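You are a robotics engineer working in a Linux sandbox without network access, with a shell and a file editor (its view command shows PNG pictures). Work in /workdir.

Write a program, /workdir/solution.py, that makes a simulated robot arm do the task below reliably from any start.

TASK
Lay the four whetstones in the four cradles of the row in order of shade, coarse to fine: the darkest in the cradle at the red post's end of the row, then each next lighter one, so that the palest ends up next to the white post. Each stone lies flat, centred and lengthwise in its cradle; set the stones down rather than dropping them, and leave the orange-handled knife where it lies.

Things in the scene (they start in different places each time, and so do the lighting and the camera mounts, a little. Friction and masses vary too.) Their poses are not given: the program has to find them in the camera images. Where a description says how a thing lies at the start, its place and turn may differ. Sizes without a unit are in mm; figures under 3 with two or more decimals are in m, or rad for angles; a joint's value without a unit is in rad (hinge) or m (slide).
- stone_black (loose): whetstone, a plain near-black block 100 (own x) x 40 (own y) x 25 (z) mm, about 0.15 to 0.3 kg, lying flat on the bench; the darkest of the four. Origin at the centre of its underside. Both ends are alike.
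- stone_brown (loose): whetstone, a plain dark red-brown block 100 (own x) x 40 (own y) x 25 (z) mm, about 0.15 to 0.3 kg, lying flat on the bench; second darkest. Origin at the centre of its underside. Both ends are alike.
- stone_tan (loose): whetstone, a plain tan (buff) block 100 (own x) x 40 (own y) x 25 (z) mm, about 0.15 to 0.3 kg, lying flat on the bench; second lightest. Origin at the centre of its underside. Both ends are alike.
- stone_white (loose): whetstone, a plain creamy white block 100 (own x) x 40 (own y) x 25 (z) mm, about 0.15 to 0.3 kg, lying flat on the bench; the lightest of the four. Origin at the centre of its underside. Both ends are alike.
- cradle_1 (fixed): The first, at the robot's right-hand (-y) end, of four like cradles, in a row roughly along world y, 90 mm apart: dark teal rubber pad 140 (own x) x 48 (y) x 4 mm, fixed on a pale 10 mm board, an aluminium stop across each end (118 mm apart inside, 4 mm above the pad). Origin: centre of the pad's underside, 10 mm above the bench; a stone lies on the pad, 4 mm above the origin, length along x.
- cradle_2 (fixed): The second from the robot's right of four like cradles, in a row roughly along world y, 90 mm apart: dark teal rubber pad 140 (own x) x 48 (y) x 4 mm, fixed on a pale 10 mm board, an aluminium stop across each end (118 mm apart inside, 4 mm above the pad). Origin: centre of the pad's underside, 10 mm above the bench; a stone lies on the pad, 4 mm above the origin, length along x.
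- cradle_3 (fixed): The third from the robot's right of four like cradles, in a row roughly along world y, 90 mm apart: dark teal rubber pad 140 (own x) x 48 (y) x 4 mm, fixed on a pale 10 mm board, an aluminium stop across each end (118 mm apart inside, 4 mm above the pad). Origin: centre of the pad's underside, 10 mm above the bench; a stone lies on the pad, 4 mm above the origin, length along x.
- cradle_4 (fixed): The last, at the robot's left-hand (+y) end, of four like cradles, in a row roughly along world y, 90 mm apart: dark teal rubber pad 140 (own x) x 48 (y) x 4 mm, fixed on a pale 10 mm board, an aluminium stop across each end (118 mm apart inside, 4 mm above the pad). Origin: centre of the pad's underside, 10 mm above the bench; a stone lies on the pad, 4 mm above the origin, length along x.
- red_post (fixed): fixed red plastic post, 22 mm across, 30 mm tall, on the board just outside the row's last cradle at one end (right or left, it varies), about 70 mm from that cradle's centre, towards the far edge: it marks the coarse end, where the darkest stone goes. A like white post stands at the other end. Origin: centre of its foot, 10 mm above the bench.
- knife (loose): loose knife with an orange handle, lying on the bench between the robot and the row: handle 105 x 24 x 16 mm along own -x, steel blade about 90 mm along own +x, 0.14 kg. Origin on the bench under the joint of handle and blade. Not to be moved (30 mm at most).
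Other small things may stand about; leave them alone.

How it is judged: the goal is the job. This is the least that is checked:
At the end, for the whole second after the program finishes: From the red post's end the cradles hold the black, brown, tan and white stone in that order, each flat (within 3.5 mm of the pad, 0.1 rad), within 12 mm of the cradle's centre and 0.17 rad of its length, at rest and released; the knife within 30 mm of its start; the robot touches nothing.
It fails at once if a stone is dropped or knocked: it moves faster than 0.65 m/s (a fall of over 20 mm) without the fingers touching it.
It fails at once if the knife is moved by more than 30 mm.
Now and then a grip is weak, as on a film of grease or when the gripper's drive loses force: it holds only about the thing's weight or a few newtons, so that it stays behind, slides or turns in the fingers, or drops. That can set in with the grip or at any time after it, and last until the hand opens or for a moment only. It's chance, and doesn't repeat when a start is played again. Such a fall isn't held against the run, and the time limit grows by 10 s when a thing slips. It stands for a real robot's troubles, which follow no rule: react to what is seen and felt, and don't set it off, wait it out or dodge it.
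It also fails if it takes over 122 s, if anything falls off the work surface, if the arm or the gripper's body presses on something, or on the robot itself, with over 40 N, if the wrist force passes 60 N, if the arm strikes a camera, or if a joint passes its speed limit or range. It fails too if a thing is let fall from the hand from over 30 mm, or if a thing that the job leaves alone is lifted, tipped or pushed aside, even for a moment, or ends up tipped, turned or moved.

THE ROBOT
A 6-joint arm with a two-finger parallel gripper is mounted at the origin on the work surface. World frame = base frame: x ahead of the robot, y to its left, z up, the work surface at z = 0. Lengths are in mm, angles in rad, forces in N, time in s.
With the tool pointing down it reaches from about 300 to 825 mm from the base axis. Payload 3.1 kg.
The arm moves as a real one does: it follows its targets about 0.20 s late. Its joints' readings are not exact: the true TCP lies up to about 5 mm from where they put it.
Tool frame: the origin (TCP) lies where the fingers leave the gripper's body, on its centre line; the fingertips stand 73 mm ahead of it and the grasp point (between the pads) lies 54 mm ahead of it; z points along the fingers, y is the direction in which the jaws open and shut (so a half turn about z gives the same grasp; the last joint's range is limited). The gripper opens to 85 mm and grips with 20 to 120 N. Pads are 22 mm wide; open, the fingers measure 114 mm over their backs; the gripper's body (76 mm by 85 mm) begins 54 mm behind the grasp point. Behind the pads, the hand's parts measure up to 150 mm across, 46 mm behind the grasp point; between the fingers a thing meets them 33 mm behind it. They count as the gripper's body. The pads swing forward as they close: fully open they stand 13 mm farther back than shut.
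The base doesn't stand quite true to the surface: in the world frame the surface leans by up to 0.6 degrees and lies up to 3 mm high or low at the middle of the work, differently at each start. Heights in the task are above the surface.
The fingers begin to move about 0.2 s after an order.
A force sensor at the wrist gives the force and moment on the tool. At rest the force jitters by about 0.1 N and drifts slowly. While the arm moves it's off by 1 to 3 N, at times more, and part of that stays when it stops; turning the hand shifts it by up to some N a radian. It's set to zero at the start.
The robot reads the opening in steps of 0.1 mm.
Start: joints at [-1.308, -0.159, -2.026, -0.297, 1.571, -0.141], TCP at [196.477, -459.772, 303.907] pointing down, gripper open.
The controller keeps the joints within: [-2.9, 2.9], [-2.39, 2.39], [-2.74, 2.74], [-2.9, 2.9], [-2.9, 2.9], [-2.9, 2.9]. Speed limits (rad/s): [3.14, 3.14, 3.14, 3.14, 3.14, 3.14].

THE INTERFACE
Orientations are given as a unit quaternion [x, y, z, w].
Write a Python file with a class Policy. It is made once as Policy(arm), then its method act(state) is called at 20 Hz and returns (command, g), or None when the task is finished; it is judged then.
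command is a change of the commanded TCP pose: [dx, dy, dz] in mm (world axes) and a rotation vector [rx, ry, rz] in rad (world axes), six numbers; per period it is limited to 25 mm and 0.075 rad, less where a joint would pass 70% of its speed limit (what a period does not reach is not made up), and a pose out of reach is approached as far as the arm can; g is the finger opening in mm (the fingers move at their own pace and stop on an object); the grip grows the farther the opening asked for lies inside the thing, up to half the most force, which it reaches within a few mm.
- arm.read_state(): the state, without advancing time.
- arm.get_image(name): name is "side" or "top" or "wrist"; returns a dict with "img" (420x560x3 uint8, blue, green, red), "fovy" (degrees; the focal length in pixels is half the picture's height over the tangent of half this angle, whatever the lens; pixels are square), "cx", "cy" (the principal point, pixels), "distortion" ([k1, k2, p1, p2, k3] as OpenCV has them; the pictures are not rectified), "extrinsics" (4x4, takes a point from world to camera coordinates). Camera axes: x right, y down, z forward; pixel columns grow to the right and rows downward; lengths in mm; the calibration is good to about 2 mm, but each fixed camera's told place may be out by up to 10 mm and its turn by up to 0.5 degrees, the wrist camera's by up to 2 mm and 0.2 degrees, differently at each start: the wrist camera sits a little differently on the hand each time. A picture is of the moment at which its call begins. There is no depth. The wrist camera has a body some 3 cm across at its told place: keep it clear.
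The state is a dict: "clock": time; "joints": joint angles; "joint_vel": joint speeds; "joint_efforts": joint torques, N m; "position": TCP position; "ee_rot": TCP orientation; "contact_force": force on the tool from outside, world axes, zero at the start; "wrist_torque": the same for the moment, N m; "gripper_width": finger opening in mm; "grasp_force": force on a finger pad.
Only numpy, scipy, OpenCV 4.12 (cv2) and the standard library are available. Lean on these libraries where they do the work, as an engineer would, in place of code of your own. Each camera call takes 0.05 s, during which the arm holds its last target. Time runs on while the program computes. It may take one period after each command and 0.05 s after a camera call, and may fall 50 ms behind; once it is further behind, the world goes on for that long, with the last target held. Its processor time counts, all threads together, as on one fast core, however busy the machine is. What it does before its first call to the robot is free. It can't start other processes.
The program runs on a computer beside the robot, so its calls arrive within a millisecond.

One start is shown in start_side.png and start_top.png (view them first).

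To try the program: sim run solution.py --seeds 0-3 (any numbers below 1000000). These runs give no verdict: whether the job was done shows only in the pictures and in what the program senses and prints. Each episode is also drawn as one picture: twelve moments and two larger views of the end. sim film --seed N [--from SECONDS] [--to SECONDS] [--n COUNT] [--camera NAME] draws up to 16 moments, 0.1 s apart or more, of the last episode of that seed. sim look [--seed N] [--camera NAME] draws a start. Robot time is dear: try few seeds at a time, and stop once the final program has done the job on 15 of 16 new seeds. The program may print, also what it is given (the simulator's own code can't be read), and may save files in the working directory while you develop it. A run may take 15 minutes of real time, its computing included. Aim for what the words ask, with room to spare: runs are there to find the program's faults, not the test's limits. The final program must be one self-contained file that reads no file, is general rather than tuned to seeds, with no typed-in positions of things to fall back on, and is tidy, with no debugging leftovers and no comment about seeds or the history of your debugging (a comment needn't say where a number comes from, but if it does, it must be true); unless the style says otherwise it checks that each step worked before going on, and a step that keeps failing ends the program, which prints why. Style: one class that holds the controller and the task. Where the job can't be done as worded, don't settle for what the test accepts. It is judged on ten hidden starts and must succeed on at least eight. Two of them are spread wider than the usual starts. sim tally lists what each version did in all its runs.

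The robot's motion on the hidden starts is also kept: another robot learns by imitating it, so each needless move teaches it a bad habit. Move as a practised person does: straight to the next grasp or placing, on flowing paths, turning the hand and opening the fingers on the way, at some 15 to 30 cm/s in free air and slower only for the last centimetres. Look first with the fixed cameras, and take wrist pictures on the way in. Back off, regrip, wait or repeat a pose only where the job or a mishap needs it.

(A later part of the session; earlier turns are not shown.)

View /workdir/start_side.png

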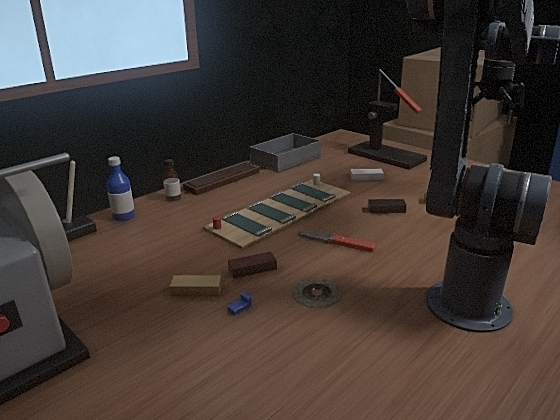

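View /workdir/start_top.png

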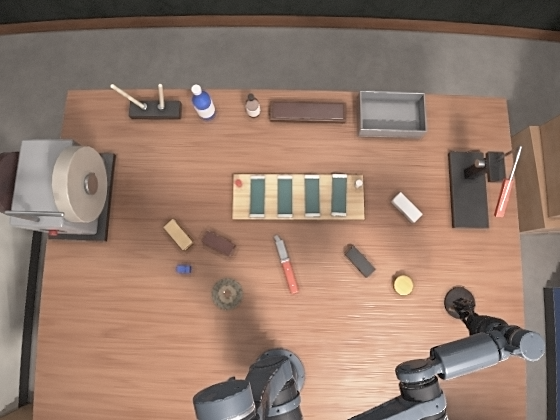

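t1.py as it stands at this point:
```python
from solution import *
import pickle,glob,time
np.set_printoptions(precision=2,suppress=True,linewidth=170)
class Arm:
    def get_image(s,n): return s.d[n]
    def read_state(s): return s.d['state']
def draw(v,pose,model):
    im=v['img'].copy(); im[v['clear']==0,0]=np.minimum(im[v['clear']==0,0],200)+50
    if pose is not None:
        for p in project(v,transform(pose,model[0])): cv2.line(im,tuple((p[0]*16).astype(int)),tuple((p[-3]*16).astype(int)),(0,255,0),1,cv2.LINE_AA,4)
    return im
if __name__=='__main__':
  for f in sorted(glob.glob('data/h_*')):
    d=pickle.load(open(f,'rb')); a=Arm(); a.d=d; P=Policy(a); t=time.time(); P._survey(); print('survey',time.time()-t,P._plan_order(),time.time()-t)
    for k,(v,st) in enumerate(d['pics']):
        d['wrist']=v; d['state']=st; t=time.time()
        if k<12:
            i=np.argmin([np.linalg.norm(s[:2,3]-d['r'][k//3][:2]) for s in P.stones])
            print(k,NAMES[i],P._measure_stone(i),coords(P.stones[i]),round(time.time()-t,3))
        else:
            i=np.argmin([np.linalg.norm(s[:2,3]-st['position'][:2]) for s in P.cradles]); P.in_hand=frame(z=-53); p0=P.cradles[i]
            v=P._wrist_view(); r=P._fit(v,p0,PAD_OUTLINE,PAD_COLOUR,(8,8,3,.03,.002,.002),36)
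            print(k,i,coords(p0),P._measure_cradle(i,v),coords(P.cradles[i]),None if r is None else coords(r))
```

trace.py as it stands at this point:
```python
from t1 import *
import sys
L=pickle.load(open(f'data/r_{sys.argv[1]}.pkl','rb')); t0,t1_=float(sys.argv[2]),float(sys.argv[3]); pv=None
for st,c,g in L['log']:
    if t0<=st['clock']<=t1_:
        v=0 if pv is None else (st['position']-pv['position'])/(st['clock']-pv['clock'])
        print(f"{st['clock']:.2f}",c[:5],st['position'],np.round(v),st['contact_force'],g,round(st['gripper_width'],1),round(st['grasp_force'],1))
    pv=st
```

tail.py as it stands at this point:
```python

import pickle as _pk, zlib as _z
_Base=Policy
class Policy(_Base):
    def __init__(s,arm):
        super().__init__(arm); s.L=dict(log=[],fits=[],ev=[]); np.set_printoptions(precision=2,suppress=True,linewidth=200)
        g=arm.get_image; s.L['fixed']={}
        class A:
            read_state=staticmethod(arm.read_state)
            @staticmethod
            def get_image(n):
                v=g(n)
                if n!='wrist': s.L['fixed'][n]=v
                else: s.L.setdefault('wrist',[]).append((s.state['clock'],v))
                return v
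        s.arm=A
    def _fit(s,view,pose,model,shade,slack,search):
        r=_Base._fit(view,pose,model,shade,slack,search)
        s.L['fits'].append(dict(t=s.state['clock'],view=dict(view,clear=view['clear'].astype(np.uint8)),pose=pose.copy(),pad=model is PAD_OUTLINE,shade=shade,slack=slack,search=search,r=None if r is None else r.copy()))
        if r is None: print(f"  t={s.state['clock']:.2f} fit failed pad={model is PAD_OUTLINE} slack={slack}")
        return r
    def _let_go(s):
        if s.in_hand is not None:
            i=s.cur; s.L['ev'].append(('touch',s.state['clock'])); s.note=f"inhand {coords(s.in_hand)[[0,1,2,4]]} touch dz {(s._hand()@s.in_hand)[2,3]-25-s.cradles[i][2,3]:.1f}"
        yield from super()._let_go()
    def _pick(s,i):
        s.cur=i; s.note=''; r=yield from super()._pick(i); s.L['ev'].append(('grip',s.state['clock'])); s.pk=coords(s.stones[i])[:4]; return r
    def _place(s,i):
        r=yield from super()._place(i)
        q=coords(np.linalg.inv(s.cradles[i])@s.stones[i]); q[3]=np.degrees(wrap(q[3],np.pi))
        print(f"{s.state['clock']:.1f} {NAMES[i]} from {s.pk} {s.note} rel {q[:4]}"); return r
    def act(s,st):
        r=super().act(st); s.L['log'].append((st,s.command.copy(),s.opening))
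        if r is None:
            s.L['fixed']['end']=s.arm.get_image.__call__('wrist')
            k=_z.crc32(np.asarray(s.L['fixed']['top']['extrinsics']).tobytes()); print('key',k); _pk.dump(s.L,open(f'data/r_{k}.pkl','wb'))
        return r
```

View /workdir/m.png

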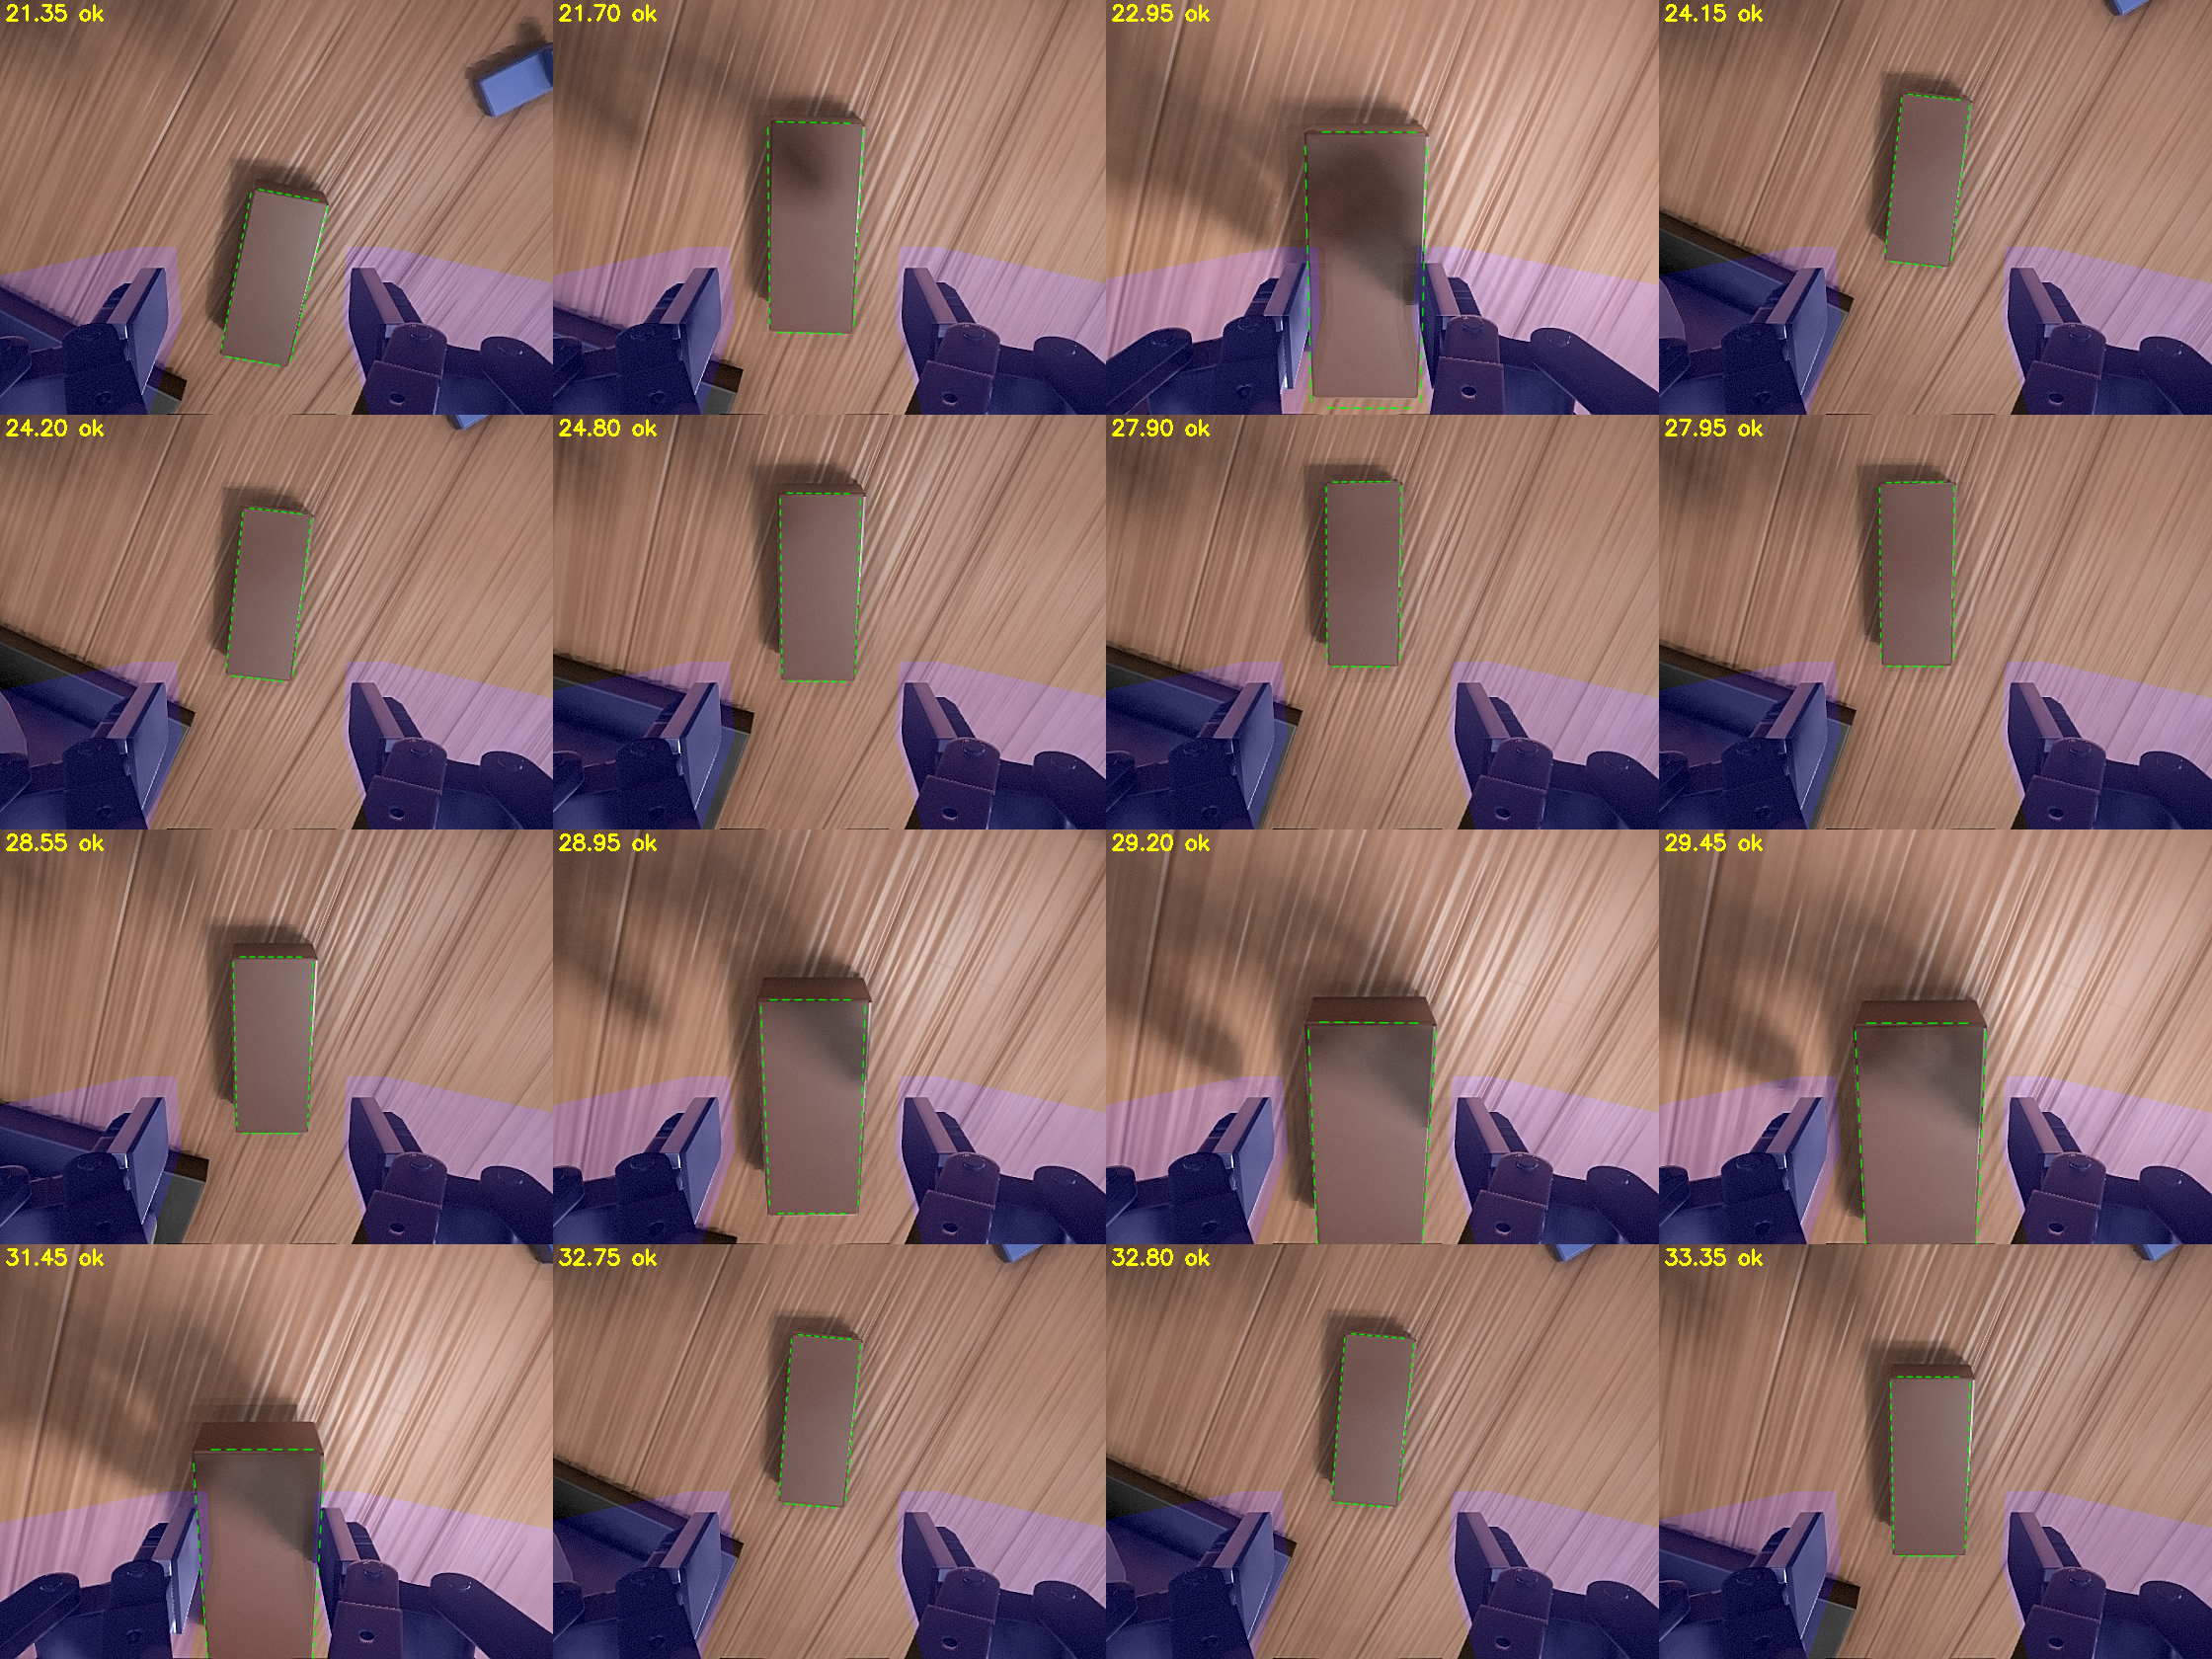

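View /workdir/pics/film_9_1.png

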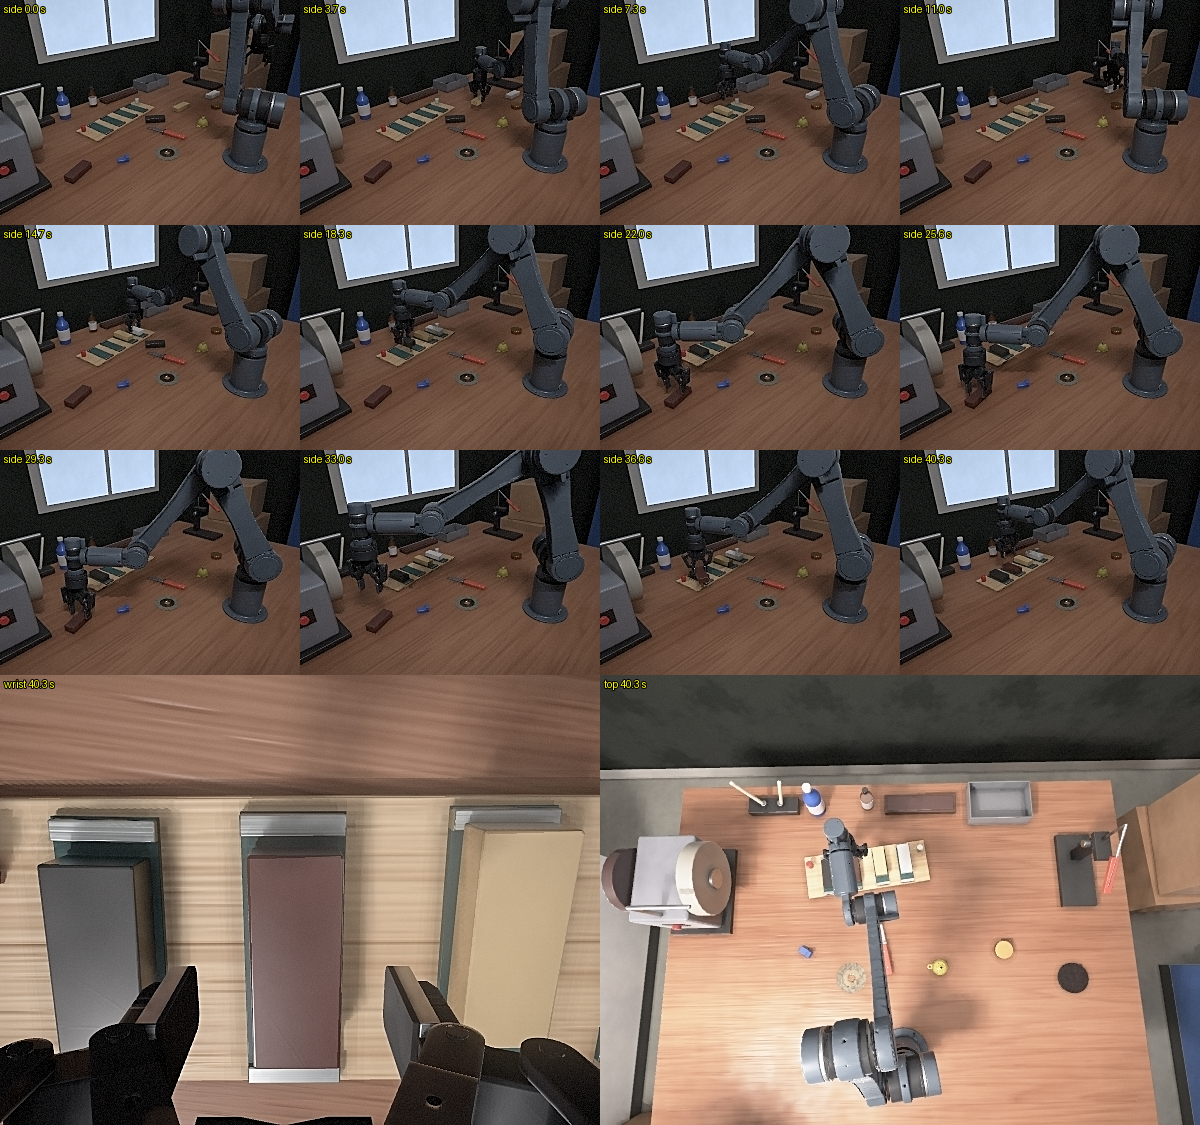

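```bash
cd /workdir; cat > show2.py <<'E'
from t1 import *
import sys
out=[]; mode=sys.argv[1]
for k in sys.argv[2:]:
  L=pickle.load(open(f'data/r_{k}.pkl','rb'))
  for f in L['fits']:
    rel=f['slack'][0]==4
    if (mode=='fail' and f['r'] is None) or (mode=='rel' and rel):
        v=f['view']; v['clear']=v['clear'].astype(np.float32); m=PAD_OUTLINE if f['pad'] else STONE_OUTLINE
        r=Policy._fit(v,f['pose'],m,f['shade'],f['slack'],f['search'])
        im=draw(v,r if r is not None else f['pose'],m); cv2.putText(im,f"{k[:3]} {f['t']:.2f} {'ok' if r is not None else 'FAIL'}",(5,20),0,.7,(0,255,255),2); out.append(im[:300,80:480])
        if r is not None: print(k,round(f['t'],2),coords(np.linalg.inv(f['pose'])@r),coords(np.linalg.inv(v['hand'])@r))
out=out[:25]; n=5
out+=[out[0]*0]*(-len(out)%n)
cv2.imwrite(f'm_{mode}.png',np.vstack([np.hstack(out[n*r:n*r+n]) for r in range(len(out)//n)]))
E
K="3266026491 4114453180 2333469301 3387392858"; python3 show2.py rel $K; python3 show2.py fail $K; python3 trace.py 4114453180 24.3 26.3
```

View /workdir/m_rel.png

View /workdir/m_fail.png

```text
3266026491 6.7 [ 0.44 -0.73 -0.95 -0.   -0.04  0.  ] [  2.15   0.55 -53.43  -0.    -0.04   0.  ]
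3266026491 14.45 [-0.53 -0.06 -0.02  0.01 -0.01  0.  ] [  1.02   0.87 -52.62   0.01  -0.01  -0.  ]
3266026491 19.8 [-0.14 -0.51  0.67 -0.    0.08  0.  ] [ -0.45   1.1  -53.31  -0.     0.08   0.  ]
3266026491 38.15 [ 3.73  0.07 -1.74 -0.   -0.    0.  ] [-15.95   0.97 -54.83  -0.    -0.     0.  ]
4114453180 6.8 [ 0.23 -0.27 -0.89 -0.01 -0.   -0.  ] [  1.17  -0.37 -52.52  -0.01  -0.    -0.  ]
4114453180 12.6 [ 0.05 -0.57  0.03 -0.   -0.02  0.  ] [  0.67  -0.77 -52.47  -0.    -0.02  -0.  ]
4114453180 18.75 [-0.01 -0.21 -0.09 -0.    0.   -0.  ] [ -0.31  -0.41 -53.3   -0.    -0.    -0.  ]
4114453180 25.95 [ 1.87  0.01  0.06  0.   -0.03 -0.  ] [  3.28  -0.51 -51.96   0.    -0.03  -0.  ]
2333469301 5.78 [ 0.14  0.7   0.84 -0.   -0.01  0.  ] [  0.65   0.33 -51.87  -0.    -0.01   0.  ]
2333469301 10.68 [ 0.78  0.07 -0.33 -0.01 -0.01  0.  ] [  1.04   0.07 -53.44  -0.01  -0.01   0.  ]
2333469301 17.28 [ 1.52  0.42  0.57 -0.01 -0.01 -0.  ] [  1.26   0.27 -53.42  -0.01  -0.    -0.  ]
2333469301 22.53 [ 0.27 -0.09  0.74 -0.    0.01  0.  ] [  3.78   0.1  -50.76  -0.     0.01   0.  ]
3387392858 7.02 [ 0.78 -0.86  0.52 -0.   -0.02  0.  ] [ -0.24  -0.79 -52.55  -0.    -0.02   0.  ]
3387392858 12.92 [ 0.61  0.1   0.01 -0.    0.01 -0.  ] [  2.31  -0.49 -51.99  -0.    -0.    -0.  ]
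3387392858 18.77 [ 1.24  0.04 -0.66  0.    0.02  0.  ] [  0.67  -0.11 -54.19   0.     0.02   0.  ]
3387392858 29.07 [ 0.99  0.04 -0.43  0.   -0.   -0.  ] [  2.13  -0.09 -52.13   0.    -0.01  -0.  ]
24.30 [657.7  -22.78 135.48  -0.18  -0.  ] [632.59  36.48 135.02] [ 105. -248.   -0.] [ 0.07  1.16 -2.08] 30.0 38.7 64.2
24.35 [661.   -30.76 135.48  -0.17  -0.  ] [637.76  24.16 135.01] [ 103. -246.   -0.] [-0.73  0.85 -1.5 ] 30.0 38.7 64.2
24.40 [663.68 -37.23 133.23  -0.16  -0.  ] [642.68  12.21 135.  ] [  99. -239.   -0.] [ 0.02  0.88 -1.55] 30.0 38.7 64.2
24.45 [664.72 -42.15 128.73  -0.15  -0.  ] [647.25   0.79 135.  ] [  91. -229.   -0.] [-0.21  1.02 -1.68] 30.0 38.7 64.2
24.55 [663.93 -45.98 115.86  -0.16  -0.  ] [654.68 -20.53 134.43] [  74. -213.   -6.] [ 0.72  0.75 -0.98] 30.0 38.7 64.2
24.60 [663.19 -44.55 111.86  -0.16  -0.  ] [657.03 -30.37 133.6 ] [  47. -197.  -17.] [ 0.51  0.51 -1.23] 30.0 38.7 64.2
24.65 [662.93 -42.79 108.68  -0.16  -0.  ] [658.67 -36.63 131.3 ] [  33. -125.  -46.] [ 0.7   0.9  -0.28] 30.0 38.7 64.4
24.70 [663.02 -42.25 103.24  -0.16  -0.  ] [659.58 -39.29 125.97] [  18.  -53. -107.] [-0.18  0.64 -2.01] 30.0 38.7 64.4
24.80 [663.02 -42.25  94.47  -0.16  -0.  ] [659.89 -43.39 115.11] [   3.  -41. -109.] [-0.11  1.3  -2.86] 30.0 38.7 64.4
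24.85 [663.02 -42.25  93.35  -0.16  -0.  ] [660.62 -43.31 112.  ] [ 15.   2. -62.] [-0.25  1.66 -1.66] 30.0 38.7 64.4
24.90 [663.02 -42.25  92.45  -0.16  -0.  ] [661.74 -43.03 108.97] [ 22.   6. -61.] [ 0.23  1.98 -0.7 ] 30.0 38.7 64.4
24.95 [663.02 -42.25  91.55  -0.16  -0.  ] [662.23 -42.68 104.55] [ 10.   7. -88.] [ 0.38  2.36 -1.8 ] 30.0 38.7 64.4
25.00 [663.02 -42.25  90.65  -0.16  -0.  ] [662.26 -42.37 100.08] [  1.   6. -89.] [-0.06  2.38 -2.58] 30.0 38.7 64.4
25.05 [663.02 -42.25  89.75  -0.16  -0.  ] [662.62 -42.22  97.31] [  7.   3. -55.] [-0.3   1.73 -2.31] 30.0 38.7 64.4
25.10 [663.02 -42.25  88.85  -0.16  -0.  ] [662.97 -42.17  95.48] [  7.   1. -37.] [ 0.06  1.17 -1.58] 30.0 38.7 64.4
25.15 [663.02 -42.25  87.95  -0.16  -0.  ] [663.12 -42.15  93.81] [  3.   0. -33.] [ 0.01  1.76 -2.03] 30.0 38.7 64.4
25.20 [663.02 -42.25  87.05  -0.16  -0.  ] [663.26 -42.16  92.53] [  3.  -0. -26.] [ 0.09  1.63 -1.91] 30.0 38.7 64.4
25.25 [663.02 -42.25  86.15  -0.16  -0.  ] [663.4  -42.12  91.47] [  3.   1. -21.] [ 0.03  1.38 -1.82] 30.0 38.7 64.4
25.30 [663.02 -42.25  85.25  -0.16  -0.  ] [663.5  -42.13  90.49] [  2.  -0. -20.] [-0.13  1.62 -1.81] 30.0 38.7 64.4
25.35 [663.02 -42.25  84.35  -0.16  -0.  ] [663.56 -42.12  89.51] [  1.   0. -19.] [-0.43  1.23 -1.75] 30.0 38.7 64.4
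25.40 [663.02 -42.25  83.45  -0.16  -0.  ] [663.63 -42.1   88.62] [  1.   0. -18.] [-0.07  1.6  -1.55] 30.0 38.7 64.4
25.45 [663.02 -42.25  82.55  -0.16  -0.  ] [663.68 -42.12  87.72] [  1.  -0. -18.] [-0.26  1.38 -1.79] 30.0 38.7 64.4
25.50 [663.02 -42.25  81.65  -0.16  -0.  ] [663.72 -42.11  86.81] [  1.   0. -18.] [-0.44  1.49 -1.25] 30.0 38.7 64.4
25.55 [663.02 -42.25  80.75  -0.16  -0.  ] [664.11 -42.14  86.64] [ 8. -1. -3.] [-0.17  1.23  1.32] 30.0 38.7 64.6
25.60 [663.02 -42.25  86.53  -0.16  -0.  ] [664.48 -42.1   86.53] [ 7.  1. -2.] [-2.    1.14  7.29] 30.0 38.7 65.5
25.65 [663.02 -42.25  86.53  -0.16  -0.  ] [664.87 -42.05  86.48] [ 8.  1. -1.] [-2.34  1.19 10.19] 60.0 38.7 65.9
25.70 [663.02 -42.25  86.53  -0.16  -0.  ] [664.97 -42.02  86.49] [2. 0. 0.] [-1.82  0.95  9.08] 60.0 38.7 65.9
25.75 [663.02 -42.25  86.53  -0.16  -0.  ] [664.97 -42.02  86.48] [ 0. -0. -0.] [-2.04  0.92  9.93] 60.0 38.7 65.9
25.80 [663.02 -42.25  86.53  -0.16  -0.  ] [664.97 -42.03  86.5 ] [ 0. -0.  0.] [-1.81  0.81  9.53] 60.0 38.7 65.9
25.85 [663.02 -42.25  86.53  -0.16  -0.  ] [664.97 -42.03  86.49] [-0. -0. -0.] [-1.83  0.91  9.57] 60.0 38.7 65.9
25.90 [663.02 -42.25  86.53  -0.16  -0.  ] [664.22 -41.81  84.98] [-15.   4. -30.] [-0.43  1.3  -0.6 ] 60.0 44.6 0.0
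25.95 [663.02 -42.25  88.78  -0.16  -0.  ] [663.84 -41.65  84.51] [-8.  3. -9.] [-0.55  1.56 -0.69] 60.0 52.0 0.0
26.05 [663.02 -42.25 100.03  -0.16  -0.  ] [663.45 -41.53  83.95] [-4.  1. -6.] [-0.6   1.76 -0.67] 60.0 59.9 0.0
26.10 [663.02 -42.25 109.03  -0.16  -0.  ] [663.31 -41.53  83.97] [-3. -0.  0.] [ 0.22  1.26 -0.  ] 60.0 60.1 0.0
26.15 [663.02 -42.25 118.53  -0.16  -0.  ] [662.94 -41.5   85.32] [-7.  1. 27.] [-0.23  1.46 -1.33] 60.0 60.1 0.0
26.20 [663.02 -42.25 127.29  -0.16  -0.  ] [662.64 -41.42  89.14] [-6.  2. 76.] [-0.23  1.64 -1.59] 60.0 60.1 0.0
26.25 [663.02 -42.25 134.43  -0.16  -0.  ] [662.52 -41.4   95.5 ] [ -2.   0. 127.] [-0.41  1.16 -0.33] 60.0 60.1 0.0
26.30 [663.02 -42.25 139.94  -0.16  -0.  ] [662.13 -41.32 102.72] [ -8.   2. 144.] [-0.42  1.35 -0.17] 60.0 60.1 0.0
```

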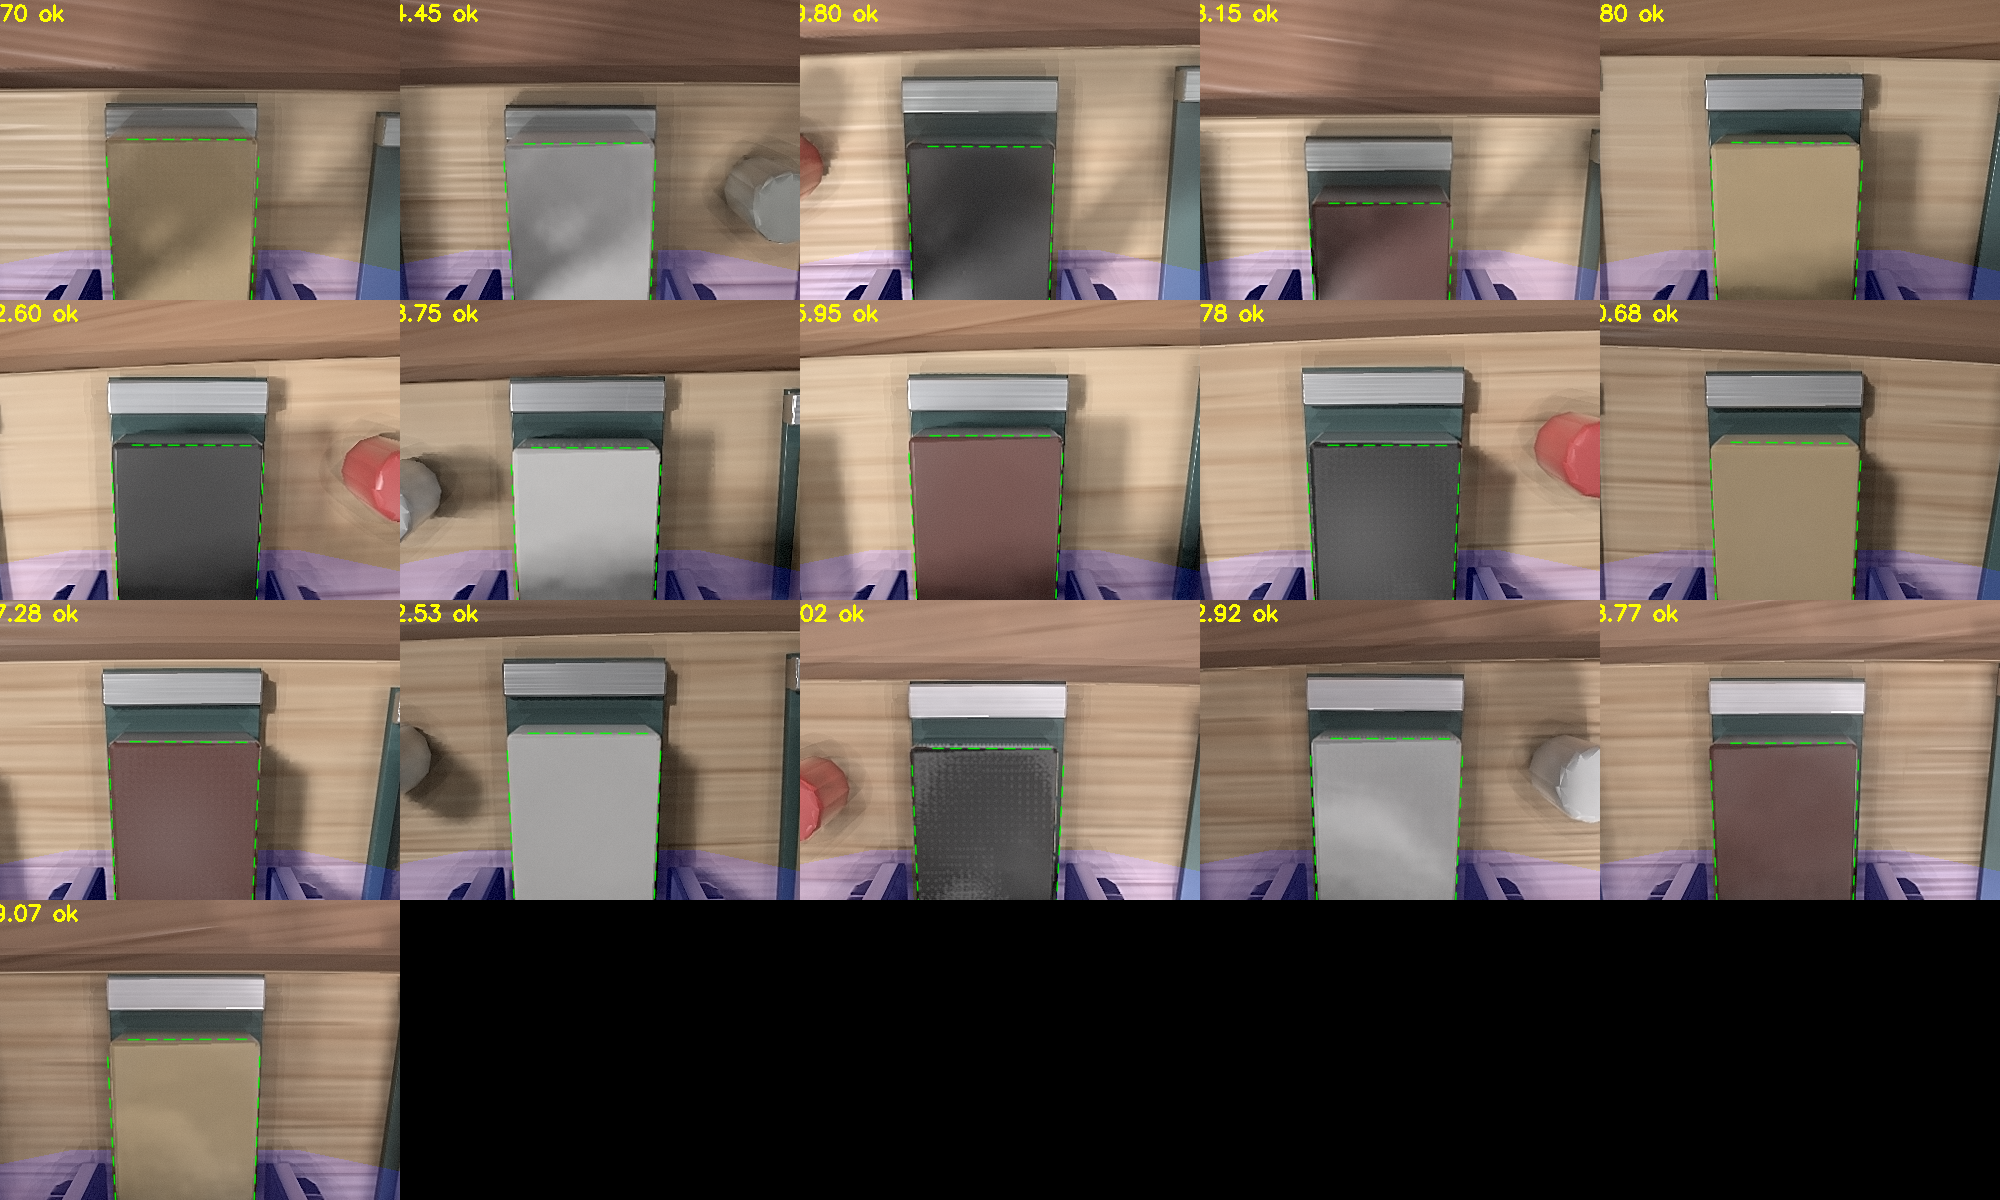

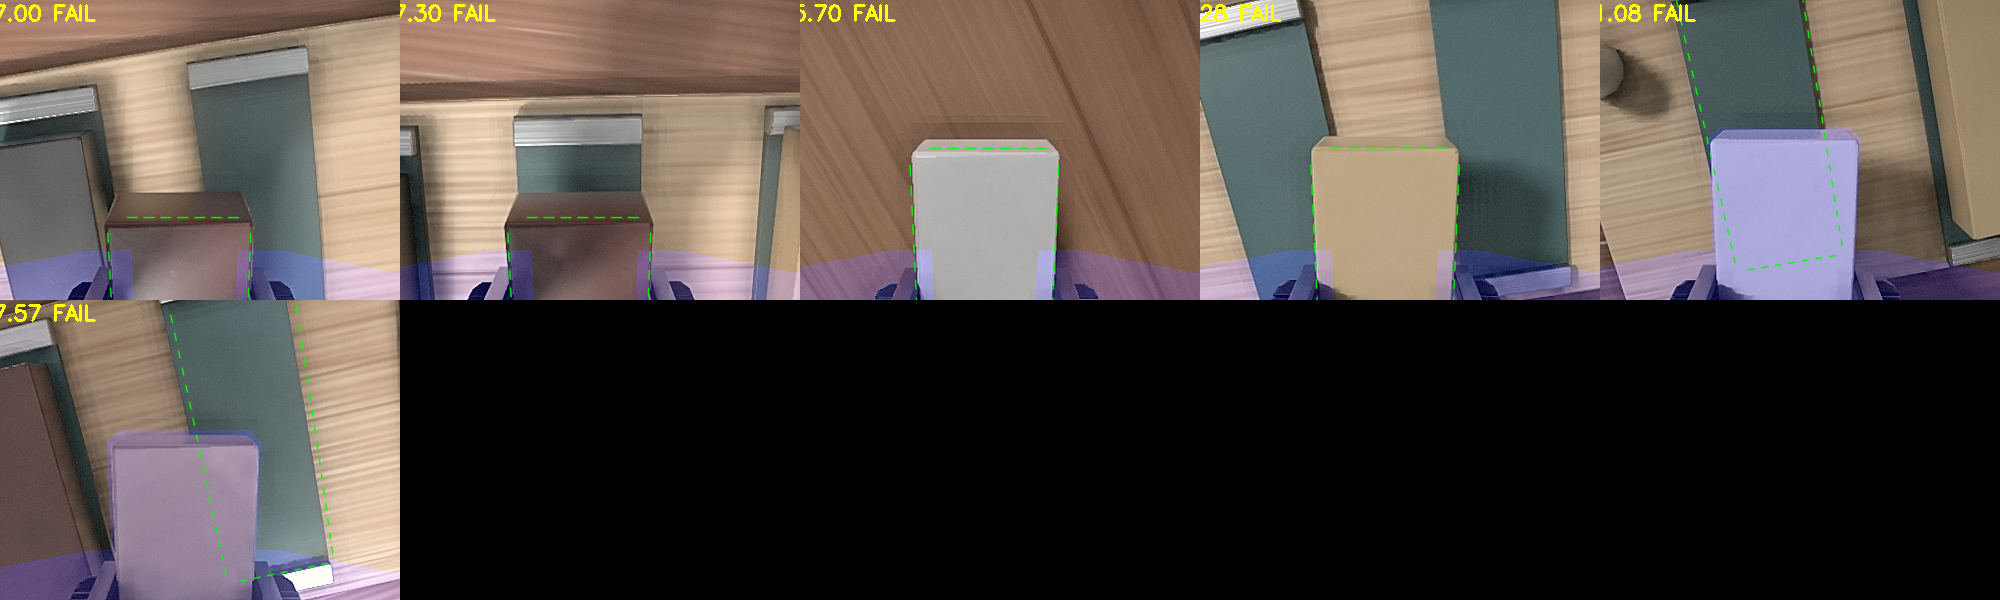

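```bash
cd /workdir; cat > t6.py <<'E'
from t1 import *
t=np.arange(50,84,2)
for k in "3205801417 3266026491 4114453180 2333469301 3387392858".split():
  L=pickle.load(open(f'data/r_{k}.pkl','rb')); last=None
  for f in L['fits']:
    if f['pad'] and f['r'] is not None: last=f
    if f['slack'][0]==4:
        c=colour(sample(last['view']['img'],project(last['view'],transform(last['r'],grid(t,np.arange(-15,15),2)))).mean(0))
        print(k[:3],round(last['t'],1),' '.join(f'{x:4.0f}' for x in 100*(c[:,1]+c[:,2])))
print('        ',' '.join(f'{x:4.0f}' for x in t))
E
python3 t6.py
```

```text
320 5.0  -20  -19  -19  -19  -16    0    1    1    1    2   25   50   48   48   44   44   44
320 10.1  -21  -21  -21  -21  -17    1    1    1    1    4   20   47   47   47   45   44   44
320 16.2  -21  -20  -19  -19  -16    0    1    1    1    3   21   49   48   49   46   43   43
320 22.1  -20  -19  -20  -21  -18    1    1    1    1    5   20   36   37   47   46   43   43
326 5.7    1    1    0    0    4   19   29   34   36   36   37   38   39   39   40   40   41
326 13.3   -1   -1   -1   -1    2   21   29   32   33   37   38   38   40   40   41   41   41
326 18.6  -12  -12  -11  -11   -9   -1   -1   -1   -0    5   22   27   27   27   39   38   40
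326 37.3  -15  -14  -13  -12   -9   -1   -1   -1   -0    5   17   28   28   27   37   37   39
411 5.8  -23  -22  -21  -22  -18   -2   -2   -2   -2   -1   15   29   29   49   46   46   44
411 11.4  -24  -22  -22  -21  -19   -2   -2   -2   -2   -0   26   32   45   43   43   42   42
411 17.8  -21  -21  -21  -22  -19   -3   -2   -2   -2    0   32   42   45   42   41   42   43
411 24.7  -23  -22  -22  -22  -17   -2   -2   -2   -2    3   25   28   27   41   44   44   43
233 4.7  -21  -22  -22  -21  -19  -12   -1   -1   -1   -1   -7   24   35   37   32   32   41
233 9.7  -19  -20  -20  -20  -17   -8   -1   -1   -1   -1    0   33   32   32   38   38   38
233 16.3  -22  -20  -20  -21  -19  -16   -1   -1   -1   -1   -1   28   45   39   39   38   37
233 21.5  -22  -21  -19  -20  -18  -12   -1   -1   -1   -1   -0   28   31   31   34   37   36
338 5.9  -18  -17  -17  -16  -14   -1   -0   -0   -0    2   23   37   36   35   35   35   35
338 11.9  -17  -16  -16  -15  -13   -0   -0   -0    0    2   20   34   40   39   40   38   38
338 17.7  -17  -16  -16  -15  -12   -0   -0   -0    0    3   28   33   30   38   36   37   37
338 28.0  -15  -16  -16  -15  -13    0   -0   -0    0    2   24   38   38   37   39   40   37
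           50   52   54   56   58   60   62   64   66   68   70   72   74   76   78   80   82
```

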